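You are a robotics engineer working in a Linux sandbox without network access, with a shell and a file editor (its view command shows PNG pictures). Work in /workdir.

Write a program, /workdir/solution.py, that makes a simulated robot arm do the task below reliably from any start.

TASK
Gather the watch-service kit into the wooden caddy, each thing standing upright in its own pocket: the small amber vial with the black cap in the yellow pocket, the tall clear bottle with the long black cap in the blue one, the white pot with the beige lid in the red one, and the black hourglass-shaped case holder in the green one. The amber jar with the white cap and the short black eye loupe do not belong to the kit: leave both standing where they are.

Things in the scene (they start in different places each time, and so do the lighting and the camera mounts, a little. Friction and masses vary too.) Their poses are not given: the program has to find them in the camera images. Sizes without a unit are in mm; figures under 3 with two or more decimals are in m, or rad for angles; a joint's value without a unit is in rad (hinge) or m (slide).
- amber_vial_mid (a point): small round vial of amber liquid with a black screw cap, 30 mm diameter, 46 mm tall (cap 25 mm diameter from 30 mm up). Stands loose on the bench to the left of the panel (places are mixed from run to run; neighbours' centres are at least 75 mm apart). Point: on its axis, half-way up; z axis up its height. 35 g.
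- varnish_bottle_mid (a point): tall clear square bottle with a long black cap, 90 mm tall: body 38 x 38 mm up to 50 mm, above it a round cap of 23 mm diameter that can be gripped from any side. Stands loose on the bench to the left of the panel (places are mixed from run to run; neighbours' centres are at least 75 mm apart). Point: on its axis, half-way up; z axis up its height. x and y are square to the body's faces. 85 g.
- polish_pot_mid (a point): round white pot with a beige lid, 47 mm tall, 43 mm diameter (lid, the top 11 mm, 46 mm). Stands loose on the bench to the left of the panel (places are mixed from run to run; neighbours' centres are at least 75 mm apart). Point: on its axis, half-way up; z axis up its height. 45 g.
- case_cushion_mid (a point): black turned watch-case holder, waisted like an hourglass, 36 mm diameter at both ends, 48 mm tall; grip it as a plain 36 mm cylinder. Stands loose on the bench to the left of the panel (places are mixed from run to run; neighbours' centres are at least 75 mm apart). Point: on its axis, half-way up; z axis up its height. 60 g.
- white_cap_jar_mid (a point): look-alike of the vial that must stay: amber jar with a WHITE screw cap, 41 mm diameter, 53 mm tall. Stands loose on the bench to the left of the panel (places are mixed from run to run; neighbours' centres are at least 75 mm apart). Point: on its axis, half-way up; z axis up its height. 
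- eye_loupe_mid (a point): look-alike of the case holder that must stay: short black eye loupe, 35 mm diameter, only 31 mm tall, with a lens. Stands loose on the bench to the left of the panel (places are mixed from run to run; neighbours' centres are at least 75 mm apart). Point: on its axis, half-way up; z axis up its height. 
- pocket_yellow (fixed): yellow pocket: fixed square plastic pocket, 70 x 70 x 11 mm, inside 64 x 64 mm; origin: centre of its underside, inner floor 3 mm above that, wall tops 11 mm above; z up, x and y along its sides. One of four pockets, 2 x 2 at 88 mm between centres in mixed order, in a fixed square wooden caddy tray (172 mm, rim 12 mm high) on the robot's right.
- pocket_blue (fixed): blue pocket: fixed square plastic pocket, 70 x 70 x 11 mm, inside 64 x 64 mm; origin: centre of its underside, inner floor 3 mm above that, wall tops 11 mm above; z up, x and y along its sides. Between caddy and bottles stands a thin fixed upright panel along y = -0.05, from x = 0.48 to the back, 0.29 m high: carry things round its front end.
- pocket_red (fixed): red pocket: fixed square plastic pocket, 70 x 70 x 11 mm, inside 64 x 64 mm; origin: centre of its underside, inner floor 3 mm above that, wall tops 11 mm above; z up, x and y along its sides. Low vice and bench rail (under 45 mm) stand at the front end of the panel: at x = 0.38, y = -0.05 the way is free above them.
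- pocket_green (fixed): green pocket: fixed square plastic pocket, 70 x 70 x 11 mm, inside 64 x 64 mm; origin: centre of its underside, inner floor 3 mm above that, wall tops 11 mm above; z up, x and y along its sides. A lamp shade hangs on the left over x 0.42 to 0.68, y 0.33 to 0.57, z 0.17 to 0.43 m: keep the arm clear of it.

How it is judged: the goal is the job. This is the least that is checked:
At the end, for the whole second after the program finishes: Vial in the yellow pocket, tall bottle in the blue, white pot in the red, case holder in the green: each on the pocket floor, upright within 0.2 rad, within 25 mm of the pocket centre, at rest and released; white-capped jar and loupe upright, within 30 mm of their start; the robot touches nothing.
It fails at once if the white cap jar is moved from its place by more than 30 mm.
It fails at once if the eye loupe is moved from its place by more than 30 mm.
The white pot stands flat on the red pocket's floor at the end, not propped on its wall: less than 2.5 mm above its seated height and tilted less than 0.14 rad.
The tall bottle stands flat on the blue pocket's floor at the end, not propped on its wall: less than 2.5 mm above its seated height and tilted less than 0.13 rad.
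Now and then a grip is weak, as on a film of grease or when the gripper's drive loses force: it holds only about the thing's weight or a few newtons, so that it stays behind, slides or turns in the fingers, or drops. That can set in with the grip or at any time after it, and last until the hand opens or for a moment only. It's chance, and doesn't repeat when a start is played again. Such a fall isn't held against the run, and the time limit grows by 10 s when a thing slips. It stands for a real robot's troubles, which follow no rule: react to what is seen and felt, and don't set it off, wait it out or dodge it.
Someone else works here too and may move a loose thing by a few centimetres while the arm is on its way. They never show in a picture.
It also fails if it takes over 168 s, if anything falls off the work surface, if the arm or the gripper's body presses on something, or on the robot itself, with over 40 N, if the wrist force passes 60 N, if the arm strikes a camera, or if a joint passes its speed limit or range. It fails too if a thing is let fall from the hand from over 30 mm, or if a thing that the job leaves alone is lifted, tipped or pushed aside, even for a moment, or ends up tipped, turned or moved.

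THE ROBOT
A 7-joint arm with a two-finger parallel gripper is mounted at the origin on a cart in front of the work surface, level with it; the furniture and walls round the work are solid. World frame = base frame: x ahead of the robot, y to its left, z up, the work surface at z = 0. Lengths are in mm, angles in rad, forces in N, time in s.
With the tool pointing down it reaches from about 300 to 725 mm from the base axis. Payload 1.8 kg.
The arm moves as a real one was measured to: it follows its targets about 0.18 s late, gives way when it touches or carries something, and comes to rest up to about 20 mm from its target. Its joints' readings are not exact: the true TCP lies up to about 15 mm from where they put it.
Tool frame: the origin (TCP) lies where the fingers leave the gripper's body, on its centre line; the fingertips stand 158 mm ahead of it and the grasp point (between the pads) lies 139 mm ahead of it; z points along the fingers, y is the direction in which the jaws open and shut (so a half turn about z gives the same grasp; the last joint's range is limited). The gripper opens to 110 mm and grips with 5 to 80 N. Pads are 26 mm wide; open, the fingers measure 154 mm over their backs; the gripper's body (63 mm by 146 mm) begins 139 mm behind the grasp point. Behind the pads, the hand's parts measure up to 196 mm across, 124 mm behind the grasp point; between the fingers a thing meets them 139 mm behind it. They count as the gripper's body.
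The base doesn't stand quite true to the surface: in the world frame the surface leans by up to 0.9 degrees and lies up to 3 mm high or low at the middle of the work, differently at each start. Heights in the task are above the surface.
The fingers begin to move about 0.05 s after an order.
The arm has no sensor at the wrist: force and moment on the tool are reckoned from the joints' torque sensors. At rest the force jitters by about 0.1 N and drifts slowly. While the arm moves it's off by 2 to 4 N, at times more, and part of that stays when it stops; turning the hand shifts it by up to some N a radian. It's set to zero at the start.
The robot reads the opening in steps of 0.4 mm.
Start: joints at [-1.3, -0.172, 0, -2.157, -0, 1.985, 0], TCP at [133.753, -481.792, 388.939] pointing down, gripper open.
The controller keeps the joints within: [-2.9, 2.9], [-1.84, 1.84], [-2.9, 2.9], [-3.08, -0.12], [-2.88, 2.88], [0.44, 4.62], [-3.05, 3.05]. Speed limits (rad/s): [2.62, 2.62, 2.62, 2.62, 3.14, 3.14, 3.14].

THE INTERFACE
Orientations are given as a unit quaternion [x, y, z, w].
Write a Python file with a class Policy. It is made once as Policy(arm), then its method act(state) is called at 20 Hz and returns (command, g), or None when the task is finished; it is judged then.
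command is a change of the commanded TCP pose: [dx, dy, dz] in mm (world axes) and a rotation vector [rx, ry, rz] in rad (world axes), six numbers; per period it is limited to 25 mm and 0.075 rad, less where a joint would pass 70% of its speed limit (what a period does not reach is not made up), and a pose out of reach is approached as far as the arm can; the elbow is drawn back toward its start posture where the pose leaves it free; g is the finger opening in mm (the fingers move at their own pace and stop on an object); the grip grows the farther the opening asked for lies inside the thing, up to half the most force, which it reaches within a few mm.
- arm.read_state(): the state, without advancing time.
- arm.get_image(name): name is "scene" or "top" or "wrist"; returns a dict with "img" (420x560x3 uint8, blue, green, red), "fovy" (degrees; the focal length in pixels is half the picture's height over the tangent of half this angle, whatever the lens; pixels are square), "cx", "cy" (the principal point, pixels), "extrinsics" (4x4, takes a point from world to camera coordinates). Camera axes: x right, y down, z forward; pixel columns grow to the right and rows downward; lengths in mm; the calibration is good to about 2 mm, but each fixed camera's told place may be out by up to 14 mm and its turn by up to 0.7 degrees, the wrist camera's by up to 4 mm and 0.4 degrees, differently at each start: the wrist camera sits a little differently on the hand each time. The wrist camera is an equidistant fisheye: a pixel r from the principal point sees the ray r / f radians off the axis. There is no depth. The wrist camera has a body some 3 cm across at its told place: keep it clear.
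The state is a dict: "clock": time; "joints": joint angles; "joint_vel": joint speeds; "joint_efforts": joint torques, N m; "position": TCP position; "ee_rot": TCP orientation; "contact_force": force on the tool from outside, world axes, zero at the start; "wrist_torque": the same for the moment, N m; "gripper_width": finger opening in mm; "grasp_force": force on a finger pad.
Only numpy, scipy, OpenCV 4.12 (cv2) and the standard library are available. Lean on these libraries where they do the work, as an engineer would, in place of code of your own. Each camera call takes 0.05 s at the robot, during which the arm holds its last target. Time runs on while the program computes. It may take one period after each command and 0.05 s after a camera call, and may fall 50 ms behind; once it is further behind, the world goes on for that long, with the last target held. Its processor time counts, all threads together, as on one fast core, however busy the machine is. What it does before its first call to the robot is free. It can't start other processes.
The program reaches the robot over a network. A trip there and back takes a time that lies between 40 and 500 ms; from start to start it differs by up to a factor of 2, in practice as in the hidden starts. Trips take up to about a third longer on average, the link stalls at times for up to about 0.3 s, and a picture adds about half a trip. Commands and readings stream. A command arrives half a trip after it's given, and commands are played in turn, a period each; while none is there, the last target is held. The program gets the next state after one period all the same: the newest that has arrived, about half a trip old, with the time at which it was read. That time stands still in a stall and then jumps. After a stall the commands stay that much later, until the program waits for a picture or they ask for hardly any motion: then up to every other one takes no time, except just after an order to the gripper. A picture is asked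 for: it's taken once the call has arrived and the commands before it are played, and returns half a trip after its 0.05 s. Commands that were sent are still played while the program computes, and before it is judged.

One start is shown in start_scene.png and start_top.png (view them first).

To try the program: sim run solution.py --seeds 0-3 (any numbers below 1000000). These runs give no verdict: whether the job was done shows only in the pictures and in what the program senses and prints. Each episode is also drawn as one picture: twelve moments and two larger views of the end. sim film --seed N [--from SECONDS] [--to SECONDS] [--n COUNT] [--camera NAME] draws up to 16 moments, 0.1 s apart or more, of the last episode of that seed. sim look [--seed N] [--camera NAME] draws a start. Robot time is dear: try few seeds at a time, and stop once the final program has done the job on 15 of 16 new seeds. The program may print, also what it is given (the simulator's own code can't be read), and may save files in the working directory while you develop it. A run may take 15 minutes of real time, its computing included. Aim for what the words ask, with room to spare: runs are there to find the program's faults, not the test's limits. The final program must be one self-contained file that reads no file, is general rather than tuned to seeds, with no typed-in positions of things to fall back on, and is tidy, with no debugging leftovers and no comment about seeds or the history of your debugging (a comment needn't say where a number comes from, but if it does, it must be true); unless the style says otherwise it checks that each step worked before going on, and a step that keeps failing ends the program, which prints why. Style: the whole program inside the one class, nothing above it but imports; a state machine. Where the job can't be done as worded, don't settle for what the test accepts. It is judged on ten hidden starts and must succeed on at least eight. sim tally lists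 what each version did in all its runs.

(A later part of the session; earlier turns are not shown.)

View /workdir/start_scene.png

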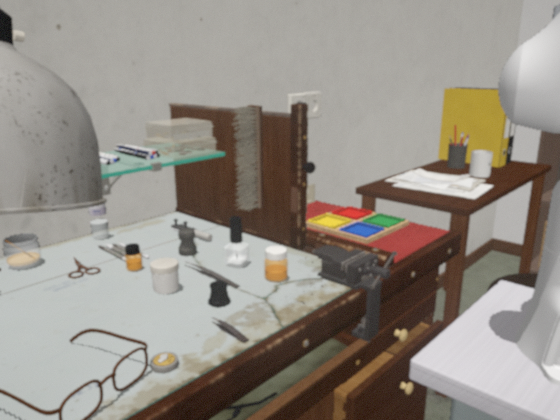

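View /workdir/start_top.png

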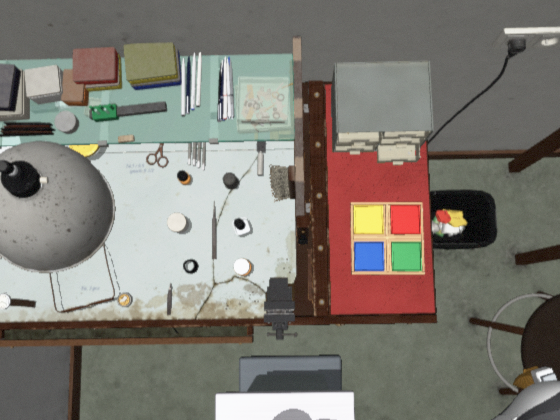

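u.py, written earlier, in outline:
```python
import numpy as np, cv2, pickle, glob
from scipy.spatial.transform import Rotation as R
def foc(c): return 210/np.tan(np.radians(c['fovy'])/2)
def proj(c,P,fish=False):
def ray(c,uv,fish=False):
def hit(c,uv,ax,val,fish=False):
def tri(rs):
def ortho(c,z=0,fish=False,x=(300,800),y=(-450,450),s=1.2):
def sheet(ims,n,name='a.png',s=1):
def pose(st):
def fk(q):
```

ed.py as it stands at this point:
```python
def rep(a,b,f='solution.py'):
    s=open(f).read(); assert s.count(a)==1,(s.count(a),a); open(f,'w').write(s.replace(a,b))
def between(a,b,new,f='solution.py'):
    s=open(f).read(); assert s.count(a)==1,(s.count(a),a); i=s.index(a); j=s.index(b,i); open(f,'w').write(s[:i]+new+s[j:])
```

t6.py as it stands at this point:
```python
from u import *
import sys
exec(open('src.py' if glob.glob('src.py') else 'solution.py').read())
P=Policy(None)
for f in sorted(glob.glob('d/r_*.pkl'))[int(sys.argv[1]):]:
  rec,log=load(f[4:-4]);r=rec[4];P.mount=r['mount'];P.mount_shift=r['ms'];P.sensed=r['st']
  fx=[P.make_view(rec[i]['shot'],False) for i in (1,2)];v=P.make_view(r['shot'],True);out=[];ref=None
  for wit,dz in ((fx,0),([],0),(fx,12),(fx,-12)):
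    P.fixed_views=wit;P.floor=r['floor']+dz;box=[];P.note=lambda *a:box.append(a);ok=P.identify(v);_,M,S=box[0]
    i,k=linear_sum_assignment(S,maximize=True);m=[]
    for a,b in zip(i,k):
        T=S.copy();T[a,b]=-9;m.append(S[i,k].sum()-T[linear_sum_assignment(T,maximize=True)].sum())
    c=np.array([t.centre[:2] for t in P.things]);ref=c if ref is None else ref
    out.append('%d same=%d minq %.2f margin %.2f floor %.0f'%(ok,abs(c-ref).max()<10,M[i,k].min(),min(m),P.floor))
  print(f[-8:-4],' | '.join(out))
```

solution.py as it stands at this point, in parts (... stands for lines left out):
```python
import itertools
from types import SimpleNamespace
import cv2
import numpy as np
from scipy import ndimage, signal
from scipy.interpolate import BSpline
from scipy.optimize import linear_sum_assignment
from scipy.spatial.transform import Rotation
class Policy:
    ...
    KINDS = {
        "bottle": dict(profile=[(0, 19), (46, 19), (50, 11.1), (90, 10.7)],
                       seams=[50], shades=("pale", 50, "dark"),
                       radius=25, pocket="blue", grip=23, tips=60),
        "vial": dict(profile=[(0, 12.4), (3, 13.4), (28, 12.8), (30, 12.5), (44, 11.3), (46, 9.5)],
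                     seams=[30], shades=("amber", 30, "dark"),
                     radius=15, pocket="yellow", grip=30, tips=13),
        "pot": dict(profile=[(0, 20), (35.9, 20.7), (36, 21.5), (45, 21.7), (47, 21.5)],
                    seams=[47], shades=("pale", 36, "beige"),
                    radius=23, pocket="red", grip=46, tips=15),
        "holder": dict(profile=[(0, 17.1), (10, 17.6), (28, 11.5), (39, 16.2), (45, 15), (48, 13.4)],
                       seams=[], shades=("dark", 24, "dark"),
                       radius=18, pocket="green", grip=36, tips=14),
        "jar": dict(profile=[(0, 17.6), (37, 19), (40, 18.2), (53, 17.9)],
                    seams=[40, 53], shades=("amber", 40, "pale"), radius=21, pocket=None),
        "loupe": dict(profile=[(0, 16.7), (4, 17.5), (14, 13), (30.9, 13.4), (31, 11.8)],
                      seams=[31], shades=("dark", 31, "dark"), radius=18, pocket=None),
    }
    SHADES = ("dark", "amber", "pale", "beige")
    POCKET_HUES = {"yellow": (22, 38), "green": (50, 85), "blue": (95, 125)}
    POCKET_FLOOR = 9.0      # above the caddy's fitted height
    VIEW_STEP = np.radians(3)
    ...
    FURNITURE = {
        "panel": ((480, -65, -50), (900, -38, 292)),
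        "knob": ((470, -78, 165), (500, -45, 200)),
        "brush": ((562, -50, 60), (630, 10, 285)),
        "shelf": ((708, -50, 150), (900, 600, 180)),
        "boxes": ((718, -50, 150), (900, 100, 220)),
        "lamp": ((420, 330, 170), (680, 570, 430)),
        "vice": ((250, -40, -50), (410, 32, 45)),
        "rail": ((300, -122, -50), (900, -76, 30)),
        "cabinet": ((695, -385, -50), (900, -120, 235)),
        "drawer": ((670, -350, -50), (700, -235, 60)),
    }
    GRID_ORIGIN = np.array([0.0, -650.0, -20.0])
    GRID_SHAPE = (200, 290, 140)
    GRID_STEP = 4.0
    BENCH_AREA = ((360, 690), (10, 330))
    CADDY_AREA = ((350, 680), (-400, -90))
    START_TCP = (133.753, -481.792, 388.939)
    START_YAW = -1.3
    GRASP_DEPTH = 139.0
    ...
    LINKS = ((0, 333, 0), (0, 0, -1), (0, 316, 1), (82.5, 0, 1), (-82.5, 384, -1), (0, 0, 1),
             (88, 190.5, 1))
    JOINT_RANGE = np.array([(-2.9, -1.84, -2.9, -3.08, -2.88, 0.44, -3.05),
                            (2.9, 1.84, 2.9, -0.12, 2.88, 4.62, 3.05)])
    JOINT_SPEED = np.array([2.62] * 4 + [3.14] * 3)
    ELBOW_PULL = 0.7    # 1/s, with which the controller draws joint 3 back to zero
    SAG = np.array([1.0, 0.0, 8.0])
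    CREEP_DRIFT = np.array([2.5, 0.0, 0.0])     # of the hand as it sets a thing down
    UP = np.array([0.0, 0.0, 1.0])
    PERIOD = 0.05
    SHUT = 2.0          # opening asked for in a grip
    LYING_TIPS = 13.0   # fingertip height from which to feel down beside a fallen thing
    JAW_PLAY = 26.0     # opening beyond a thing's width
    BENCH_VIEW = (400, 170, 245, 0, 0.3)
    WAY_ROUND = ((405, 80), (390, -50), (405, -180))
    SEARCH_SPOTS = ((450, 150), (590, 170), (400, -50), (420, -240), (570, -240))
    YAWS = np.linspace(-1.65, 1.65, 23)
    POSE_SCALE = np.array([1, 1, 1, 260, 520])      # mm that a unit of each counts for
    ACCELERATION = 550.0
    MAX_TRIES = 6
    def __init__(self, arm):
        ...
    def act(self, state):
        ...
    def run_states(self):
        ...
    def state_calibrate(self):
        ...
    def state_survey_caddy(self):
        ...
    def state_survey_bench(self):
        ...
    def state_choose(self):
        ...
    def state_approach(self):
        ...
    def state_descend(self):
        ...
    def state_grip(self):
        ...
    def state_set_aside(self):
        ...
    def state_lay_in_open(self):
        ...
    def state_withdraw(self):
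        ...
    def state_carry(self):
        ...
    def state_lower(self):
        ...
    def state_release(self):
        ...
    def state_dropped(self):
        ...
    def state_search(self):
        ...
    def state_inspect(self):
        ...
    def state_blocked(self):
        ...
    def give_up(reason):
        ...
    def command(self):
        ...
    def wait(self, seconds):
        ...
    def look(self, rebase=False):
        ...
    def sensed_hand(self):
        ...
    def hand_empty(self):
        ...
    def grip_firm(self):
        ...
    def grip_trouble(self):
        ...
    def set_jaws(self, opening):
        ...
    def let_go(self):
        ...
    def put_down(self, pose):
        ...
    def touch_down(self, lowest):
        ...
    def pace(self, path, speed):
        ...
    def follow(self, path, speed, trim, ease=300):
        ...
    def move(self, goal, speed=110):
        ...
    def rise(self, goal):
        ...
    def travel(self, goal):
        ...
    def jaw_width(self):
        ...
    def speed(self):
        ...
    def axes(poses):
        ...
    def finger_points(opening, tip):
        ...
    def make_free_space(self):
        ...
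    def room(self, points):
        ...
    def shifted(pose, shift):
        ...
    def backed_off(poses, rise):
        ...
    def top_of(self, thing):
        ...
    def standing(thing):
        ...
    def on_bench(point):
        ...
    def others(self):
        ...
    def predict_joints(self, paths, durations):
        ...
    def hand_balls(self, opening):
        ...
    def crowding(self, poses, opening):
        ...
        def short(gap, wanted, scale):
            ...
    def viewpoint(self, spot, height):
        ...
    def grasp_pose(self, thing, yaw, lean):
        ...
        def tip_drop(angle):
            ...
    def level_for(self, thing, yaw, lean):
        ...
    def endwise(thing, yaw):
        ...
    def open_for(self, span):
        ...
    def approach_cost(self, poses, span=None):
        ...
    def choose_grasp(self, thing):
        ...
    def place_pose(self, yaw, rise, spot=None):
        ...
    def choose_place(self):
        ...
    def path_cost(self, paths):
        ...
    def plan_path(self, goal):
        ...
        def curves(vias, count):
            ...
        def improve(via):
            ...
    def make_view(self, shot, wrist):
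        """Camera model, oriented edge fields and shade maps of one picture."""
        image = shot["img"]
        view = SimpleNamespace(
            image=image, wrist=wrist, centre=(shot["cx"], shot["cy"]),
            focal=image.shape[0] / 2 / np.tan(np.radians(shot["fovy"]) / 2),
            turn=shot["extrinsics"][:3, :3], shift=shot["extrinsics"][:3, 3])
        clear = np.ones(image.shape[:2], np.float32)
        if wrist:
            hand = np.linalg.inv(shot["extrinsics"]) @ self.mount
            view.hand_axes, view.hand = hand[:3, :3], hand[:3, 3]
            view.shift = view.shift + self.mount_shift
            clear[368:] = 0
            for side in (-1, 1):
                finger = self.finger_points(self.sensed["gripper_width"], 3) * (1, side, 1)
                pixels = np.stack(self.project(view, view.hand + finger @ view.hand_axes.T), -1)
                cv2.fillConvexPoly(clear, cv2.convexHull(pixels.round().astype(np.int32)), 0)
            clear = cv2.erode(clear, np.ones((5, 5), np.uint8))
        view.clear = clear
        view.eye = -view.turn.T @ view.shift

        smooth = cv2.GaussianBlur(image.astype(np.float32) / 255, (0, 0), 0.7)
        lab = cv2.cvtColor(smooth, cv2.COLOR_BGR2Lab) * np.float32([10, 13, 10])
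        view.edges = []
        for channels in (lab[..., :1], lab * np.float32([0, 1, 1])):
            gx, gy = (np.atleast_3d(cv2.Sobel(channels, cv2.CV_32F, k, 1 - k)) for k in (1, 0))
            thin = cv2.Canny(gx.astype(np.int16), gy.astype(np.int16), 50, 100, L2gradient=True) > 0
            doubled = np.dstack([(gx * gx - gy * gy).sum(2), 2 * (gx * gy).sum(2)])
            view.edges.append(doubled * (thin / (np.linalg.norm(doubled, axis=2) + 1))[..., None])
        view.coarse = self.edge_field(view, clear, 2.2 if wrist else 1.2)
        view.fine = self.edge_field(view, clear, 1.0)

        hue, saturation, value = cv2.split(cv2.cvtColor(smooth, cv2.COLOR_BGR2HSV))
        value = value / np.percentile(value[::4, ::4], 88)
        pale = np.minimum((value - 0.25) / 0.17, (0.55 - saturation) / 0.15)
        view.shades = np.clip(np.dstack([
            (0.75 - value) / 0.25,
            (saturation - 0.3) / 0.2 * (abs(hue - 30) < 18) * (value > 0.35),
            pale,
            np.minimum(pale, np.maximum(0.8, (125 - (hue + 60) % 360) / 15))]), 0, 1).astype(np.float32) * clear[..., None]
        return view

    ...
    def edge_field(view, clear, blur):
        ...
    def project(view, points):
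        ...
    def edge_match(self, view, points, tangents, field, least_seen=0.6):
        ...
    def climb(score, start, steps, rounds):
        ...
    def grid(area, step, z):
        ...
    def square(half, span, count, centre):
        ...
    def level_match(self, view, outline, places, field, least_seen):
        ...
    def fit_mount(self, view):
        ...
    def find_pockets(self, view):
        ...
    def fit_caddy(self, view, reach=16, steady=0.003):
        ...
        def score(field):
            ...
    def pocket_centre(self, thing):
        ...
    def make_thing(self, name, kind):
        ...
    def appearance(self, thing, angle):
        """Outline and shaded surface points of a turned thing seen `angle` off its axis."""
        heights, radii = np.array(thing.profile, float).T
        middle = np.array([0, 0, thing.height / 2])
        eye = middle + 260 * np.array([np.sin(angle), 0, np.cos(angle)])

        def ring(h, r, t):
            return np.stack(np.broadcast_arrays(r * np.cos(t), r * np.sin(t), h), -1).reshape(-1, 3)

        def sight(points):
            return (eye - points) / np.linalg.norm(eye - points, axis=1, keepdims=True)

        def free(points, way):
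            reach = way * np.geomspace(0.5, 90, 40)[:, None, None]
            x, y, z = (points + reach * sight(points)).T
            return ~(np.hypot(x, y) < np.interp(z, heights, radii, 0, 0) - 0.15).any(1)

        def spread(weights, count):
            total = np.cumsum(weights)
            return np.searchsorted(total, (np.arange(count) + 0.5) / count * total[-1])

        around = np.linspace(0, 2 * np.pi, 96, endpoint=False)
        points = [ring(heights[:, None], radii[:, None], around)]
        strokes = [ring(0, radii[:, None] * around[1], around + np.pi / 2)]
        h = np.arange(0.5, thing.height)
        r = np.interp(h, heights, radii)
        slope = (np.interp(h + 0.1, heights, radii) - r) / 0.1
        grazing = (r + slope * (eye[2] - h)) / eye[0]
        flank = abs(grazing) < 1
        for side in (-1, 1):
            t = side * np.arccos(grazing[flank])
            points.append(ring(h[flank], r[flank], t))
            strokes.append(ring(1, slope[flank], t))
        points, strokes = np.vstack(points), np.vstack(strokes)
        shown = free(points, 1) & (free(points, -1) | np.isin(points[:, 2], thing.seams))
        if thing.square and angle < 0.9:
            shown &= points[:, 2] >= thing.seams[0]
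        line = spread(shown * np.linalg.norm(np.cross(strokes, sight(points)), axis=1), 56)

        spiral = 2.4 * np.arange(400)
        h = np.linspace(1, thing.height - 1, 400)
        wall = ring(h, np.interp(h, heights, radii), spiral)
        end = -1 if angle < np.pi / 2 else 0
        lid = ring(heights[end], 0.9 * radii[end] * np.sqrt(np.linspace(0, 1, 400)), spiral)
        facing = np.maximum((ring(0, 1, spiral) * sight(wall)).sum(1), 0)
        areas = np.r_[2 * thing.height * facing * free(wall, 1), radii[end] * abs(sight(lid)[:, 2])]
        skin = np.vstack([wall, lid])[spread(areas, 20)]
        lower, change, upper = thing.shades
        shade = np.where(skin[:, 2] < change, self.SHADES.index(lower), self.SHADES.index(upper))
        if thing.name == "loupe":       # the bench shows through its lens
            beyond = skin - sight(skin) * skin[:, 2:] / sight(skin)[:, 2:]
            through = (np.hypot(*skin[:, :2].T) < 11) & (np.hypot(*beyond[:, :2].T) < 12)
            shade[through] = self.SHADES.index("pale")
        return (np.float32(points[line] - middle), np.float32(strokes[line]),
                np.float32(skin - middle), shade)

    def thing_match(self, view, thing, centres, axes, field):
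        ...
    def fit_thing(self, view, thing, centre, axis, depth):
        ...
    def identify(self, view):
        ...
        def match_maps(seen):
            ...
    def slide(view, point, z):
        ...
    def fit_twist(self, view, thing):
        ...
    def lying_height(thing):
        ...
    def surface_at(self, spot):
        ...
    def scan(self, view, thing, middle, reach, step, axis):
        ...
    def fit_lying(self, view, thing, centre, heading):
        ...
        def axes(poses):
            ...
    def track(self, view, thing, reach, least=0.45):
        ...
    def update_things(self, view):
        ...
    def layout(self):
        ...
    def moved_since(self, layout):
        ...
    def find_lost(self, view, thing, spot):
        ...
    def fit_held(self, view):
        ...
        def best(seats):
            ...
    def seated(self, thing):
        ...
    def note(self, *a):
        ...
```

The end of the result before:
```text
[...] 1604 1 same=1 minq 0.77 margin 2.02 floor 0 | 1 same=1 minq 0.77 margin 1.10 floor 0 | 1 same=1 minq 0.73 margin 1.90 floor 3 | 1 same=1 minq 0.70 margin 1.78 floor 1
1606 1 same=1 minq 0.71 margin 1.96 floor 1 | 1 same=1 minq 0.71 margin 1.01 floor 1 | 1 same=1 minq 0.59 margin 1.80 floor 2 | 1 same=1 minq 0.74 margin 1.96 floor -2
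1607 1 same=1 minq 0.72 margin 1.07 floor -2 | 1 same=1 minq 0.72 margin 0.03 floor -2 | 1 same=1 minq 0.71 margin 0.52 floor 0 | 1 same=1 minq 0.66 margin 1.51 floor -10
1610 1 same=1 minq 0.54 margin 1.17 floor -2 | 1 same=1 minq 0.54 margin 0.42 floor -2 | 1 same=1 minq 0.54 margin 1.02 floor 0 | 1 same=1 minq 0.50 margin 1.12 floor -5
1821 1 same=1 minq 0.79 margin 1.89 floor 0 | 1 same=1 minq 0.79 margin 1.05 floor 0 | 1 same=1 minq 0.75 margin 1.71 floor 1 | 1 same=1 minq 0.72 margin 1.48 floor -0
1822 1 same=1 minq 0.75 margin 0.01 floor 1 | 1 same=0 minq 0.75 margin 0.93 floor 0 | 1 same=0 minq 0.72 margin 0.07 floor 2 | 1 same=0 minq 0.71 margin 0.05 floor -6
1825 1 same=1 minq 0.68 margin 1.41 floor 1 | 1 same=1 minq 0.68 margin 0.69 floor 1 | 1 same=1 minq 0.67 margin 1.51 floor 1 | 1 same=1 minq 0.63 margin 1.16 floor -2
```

```bash
cd /workdir; cat > t7.py <<'E'
from u import *
import sys
exec(open('src.py' if glob.glob('src.py') else 'solution.py').read())
P=Policy(None);ims=[]
for tag in sys.argv[1:]:
  rec,log=load(tag);r=rec[4];P.mount=r['mount'];P.mount_shift=r['ms'];P.sensed=r['st']
  P.fixed_views=[P.make_view(rec[i]['shot'],False) for i in (1,2)];v=P.make_view(r['shot'],True)
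  P.floor=r['floor'];P.note=lambda *a:print(np.c_[a[1],a[2]-3*a[1]].round(2));P.identify(v);im=v.image.copy()
  for t in P.things: cv2.putText(im,t.name,tuple(np.array(P.project(v,t.centre[None])).ravel().astype(int)+15),0,.5,(255,0,255))
  ims+=[im,cv2.resize(rec[1]['shot']['img'][120:330,90:370],(560,420)),rec[2]['shot']['img']]
sheet(ims,3)
E
python3 t7.py 1822 1607 1610
```

View /workdir/a.png

```text
[[0.02 0.03 0.74 0.01 0.94 0.35 0.02 0.09 0.77 0.   1.39 0.24]
 [0.   0.   0.81 0.04 0.37 0.16 0.22 0.   1.69 0.   0.82 0.2 ]
 [0.56 0.23 0.23 1.   0.19 0.51 0.68 0.44 0.46 1.35 0.36 1.24]
 [0.59 0.84 0.09 0.22 0.07 0.27 0.87 1.2  0.36 0.4  0.3  0.13]
 [0.09 0.17 0.04 0.24 0.08 0.75 0.42 0.16 0.3  0.39 0.23 1.37]
 [0.8  0.16 0.27 0.16 0.12 0.09 0.99 0.44 0.46 0.42 0.25 0.16]
 [1.11 0.28 0.23 0.31 0.27 0.17 0.05 0.   0.36 0.   0.24 0.25]
 [0.34 0.22 0.23 0.33 0.16 0.16 0.03 0.   0.52 0.   0.24 0.24]
 [0.09 0.29 0.24 0.13 0.14 0.17 0.18 0.   0.58 0.   0.32 0.3 ]
 [0.54 0.23 0.18 0.31 0.44 0.23 0.07 0.   0.58 0.   0.41 0.22]]
[[0.   0.   0.43 0.   0.81 0.   0.15 0.11 0.93 0.   1.32 0.56]
 [0.11 0.19 0.1  0.95 0.13 0.49 0.63 0.38 0.41 1.34 0.35 1.15]
 [0.27 0.07 0.19 0.09 0.21 0.88 0.3  0.01 0.31 0.32 0.32 1.29]
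 [0.31 0.17 0.72 0.34 0.33 0.34 0.18 0.   1.6  0.   0.77 0.19]
 [0.88 0.38 0.24 0.19 0.11 0.11 1.11 0.43 0.46 0.37 0.26 0.15]
 [0.31 0.82 0.09 0.14 0.11 0.37 0.65 1.3  0.24 0.3  0.33 0.17]
 [0.87 0.43 0.18 0.2  0.31 0.25 0.07 0.   0.53 0.   0.48 0.21]
 [0.49 0.29 0.25 0.37 0.32 0.25 0.05 0.   0.57 0.   0.43 0.19]
 [0.45 0.26 0.25 0.3  0.14 0.21 0.03 0.   0.36 0.   0.25 0.07]
 [0.34 0.19 0.23 0.23 0.14 0.2  0.18 0.   0.61 0.   0.29 0.34]]
[[0.54 0.33 0.3  0.97 0.26 0.54 1.01 0.64 0.58 1.62 0.79 1.3 ]
 [0.66 0.87 0.15 0.6  0.15 0.09 0.75 1.26 0.32 0.36 0.28 0.04]
 [0.97 0.32 0.17 0.28 0.19 0.12 1.13 0.56 0.57 0.49 0.27 0.19]
 [0.   0.07 0.16 0.   0.73 0.01 0.08 0.08 0.62 0.   1.34 0.25]
 [0.5  0.02 0.13 0.22 0.2  0.71 0.3  0.02 0.27 0.35 0.36 1.34]
 [0.1  0.   0.54 0.   0.21 0.01 0.06 0.   1.3  0.   0.5  0.2 ]
 [0.75 0.3  0.23 0.33 0.32 0.26 0.03 0.   0.3  0.   0.2  0.18]
 [0.35 0.2  0.4  0.25 0.33 0.22 0.05 0.   0.55 0.   0.26 0.15]
 [0.03 0.   0.33 0.   0.22 0.12 0.12 0.   0.66 0.   0.36 0.18]
 [0.21 0.12 0.28 0.11 0.31 0.26 0.07 0.   0.51 0.02 0.38 0.29]]
```

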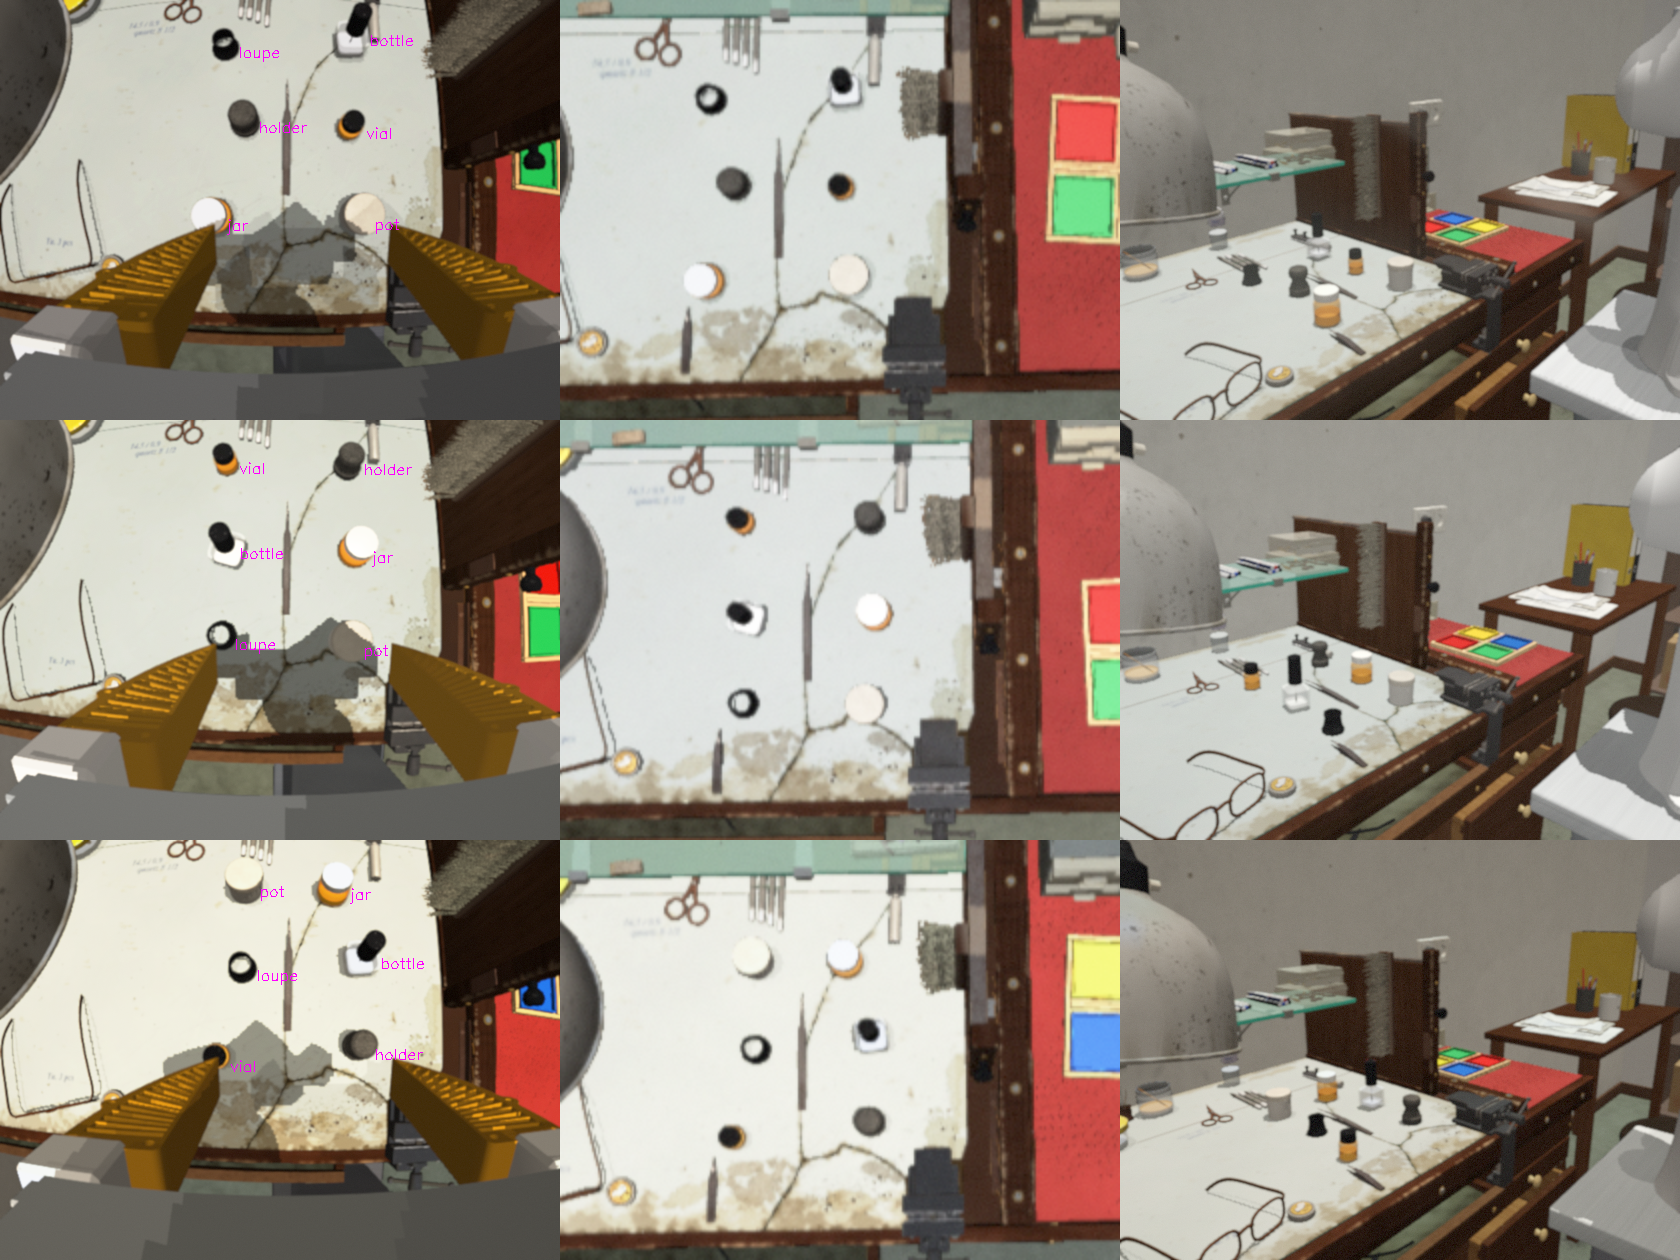

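```bash
cd /workdir; python3 - <<'E'
from ed import *
rep('''        def free(points, way):
''','''        def free(points, way, above=0):
''')
rep('''            return ~(np.hypot(x, y) < np.interp(z, heights, radii, 0, 0) - 0.15).any(1)''','''            inside = np.hypot(x, y) < np.interp(z, heights, radii, 0, 0) - 0.15
            return ~(inside & (z > above)).any(1)''')
rep('''        shown = free(points, 1) & (free(points, -1) | np.isin(points[:, 2], thing.seams))
''','''        lower, change, upper = thing.shades
        shown = free(points, -1) | np.isin(points[:, 2], thing.seams)
        if change in thing.seams:       # a cap also stands out against the body below it
            shown |= (points[:, 2] > change) & free(points, -1, change)
        shown &= free(points, 1)
''')
rep('''        lower, change, upper = thing.shades
        shade =''','''        shade =''')
rep("        if thing.square and angle < 0.9:\n            shown &= points[:, 2] >= thing.seams[0]","        if thing.square and angle < 0.9:    # from above, only its cap is round\n            shown &= points[:, 2] >= change")
E
cat > t8.py <<'E'
from u import *
import sys
src=open('src.py' if glob.glob('src.py') else 'solution.py').read()
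for th in sys.argv[1:]:
 exec(src.replace("50, 100, L2",th+", L2"));P=Policy(None);Q={};F={};Z={}
 for f in sorted(glob.glob('d/r_*.pkl'))[1:11]:
  rec,log=load(f[4:-4])
  for r,n in zip(rec,rec[1:]):
    if r['state'] not in('approach','descend','release'): continue
    P.mount=r['mount'];P.mount_shift=r['ms'];P.sensed=r['st'];v=P.make_view(r['shot'],True)
    for t,(c,a) in zip(P.things,n['things']): t.centre,t.axis=c,a
    t=[t for t in P.things if t.name==r['thing']][0]
    if t.axis[2]<.7 or n['state']=='search': continue
    c,q=P.fit_thing(v,t,P.scan(v,t,t.centre,14,2.5,t.axis)[0],t.axis,True);Q.setdefault(t.name,[]).append(q)
    if r['state']=='release': Z.setdefault(t.name,[]).append(c[2]-t.height/2-n['caddy'][2]-9)
    for t in P.things:
        g=P.grid([(-70,71)]*2,2.5,0).reshape(-1,3)+t.centre;m=P.thing_match(v,t,g,t.axis,v.coarse)
        for o in P.things: m[np.linalg.norm(g[:,:2]-o.centre[:2],axis=1)<28]=0
        c,q=P.fit_thing(v,t,g[m.argmax()],t.axis,True)
        if abs(c[2]-t.centre[2])<25 and np.linalg.norm(c[:2]-t.centre[:2])>20: F.setdefault(t.name,[]).append(q)
 print(th)
 for k in Q: print(' true',k,np.sort(Q[k])[:4],np.median(Q[k]),'z in pocket',np.round(Z[k]))
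 for k in F: print(' false',k,np.sort(F[k])[-4:])
E
OMP_NUM_THREADS=1 python3 t6.py 1 | head -10; OMP_NUM_THREADS=1 python3 t8.py "50, 100" "35, 75"
```

```text
1361 1 same=1 minq 0.67 margin 2.17 floor 2 | 1 same=1 minq 0.67 margin 1.37 floor 2 | 1 same=1 minq 0.69 margin 2.00 floor 6 | 1 same=1 minq 0.59 margin 2.21 floor 0
1363 1 same=1 minq 0.75 margin 1.92 floor -1 | 1 same=1 minq 0.75 margin 1.01 floor -1 | 1 same=1 minq 0.72 margin 1.73 floor 3 | 1 same=1 minq 0.71 margin 1.89 floor -4
1365 1 same=1 minq 0.74 margin 2.17 floor -3 | 1 same=1 minq 0.74 margin 1.10 floor -3 | 1 same=1 minq 0.68 margin 1.98 floor -3 | 1 same=1 minq 0.69 margin 2.04 floor -10
1604 1 same=1 minq 0.77 margin 2.05 floor -1 | 1 same=1 minq 0.77 margin 1.08 floor -1 | 1 same=1 minq 0.73 margin 1.86 floor 2 | 1 same=1 minq 0.70 margin 1.78 floor -2
1606 1 same=1 minq 0.71 margin 1.93 floor 1 | 1 same=1 minq 0.71 margin 1.01 floor 1 | 1 same=1 minq 0.59 margin 1.69 floor 2 | 1 same=1 minq 0.75 margin 1.96 floor -2
1607 1 same=1 minq 0.72 margin 2.18 floor -2 | 1 same=1 minq 0.72 margin 1.11 floor -2 | 1 same=1 minq 0.70 margin 2.04 floor -2 | 1 same=1 minq 0.66 margin 2.04 floor -10
1610 1 same=1 minq 0.54 margin 1.17 floor -2 | 1 same=1 minq 0.54 margin 0.42 floor -2 | 1 same=1 minq 0.54 margin 1.02 floor -0 | 1 same=1 minq 0.50 margin 1.12 floor -6
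1821 1 same=1 minq 0.78 margin 1.84 floor 1 | 1 same=1 minq 0.78 margin 0.99 floor 1 | 1 same=1 minq 0.73 margin 1.66 floor 2 | 1 same=1 minq 0.72 margin 1.45 floor -2
1822 1 same=1 minq 0.75 margin 2.28 floor 1 | 1 same=1 minq 0.75 margin 1.12 floor 1 | 1 same=1 minq 0.72 margin 1.94 floor 3 | 1 same=1 minq 0.71 margin 2.14 floor -1
1825 1 same=1 minq 0.68 margin 1.41 floor 1 | 1 same=1 minq 0.68 margin 0.69 floor 1 | 1 same=1 minq 0.67 margin 1.31 floor 1 | 1 same=1 minq 0.63 margin 1.16 floor -3
50, 100
 true vial [0.673 0.755 0.769 0.775] 0.85602635 z in pocket [  5. -11.  -7.   1.  -7.  -8.   2.]
 true holder [0.526 0.724 0.827 0.856] 0.9373508 z in pocket [-2. -1.  0. -6. -4. -1.]
 true pot [0.674 0.806 0.806 0.811] 0.8774503 z in pocket [6. 2. 7. 6. 3. 0.]
 true bottle [0.114 0.867 0.867 0.87 ] 0.904915 z in pocket [ 21.  -5. -10.  -8. -18. -11.]
 false bottle [0.377 0.41  0.422 0.452]
 false pot [0.389 0.399 0.41  0.414]
 false loupe [0.353 0.362 0.407 0.523]
 false vial [0.234 0.283 0.3   0.383]
 false jar [0.369 0.383 0.389 0.408]
 false holder [0.389 0.391 0.426 0.438]
35, 75
 true vial [0.673 0.755 0.769 0.775] 0.85602635 z in pocket [  5. -11.  -7.   1.  -7.  -8.   2.]
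 true holder [0.526 0.724 0.827 0.857] 0.94113755 z in pocket [-2. -1.  0. -6. -4. -1.]
 true pot [0.674 0.806 0.812 0.816] 0.8793424 z in pocket [6. 2. 7. 6. 3. 0.]
 true bottle [0.114 0.867 0.867 0.87 ] 0.9046785 z in pocket [ 21.  -5. -10.  -8. -18. -11.]
 false bottle [0.41  0.416 0.428 0.452]
 false pot [0.414 0.419 0.422 0.429]
 false loupe [0.357 0.36  0.407 0.523]
 false vial [0.259 0.3   0.316 0.387]
 false jar [0.389 0.39  0.397 0.408]
 false holder [0.383 0.389 0.438 0.444]
```

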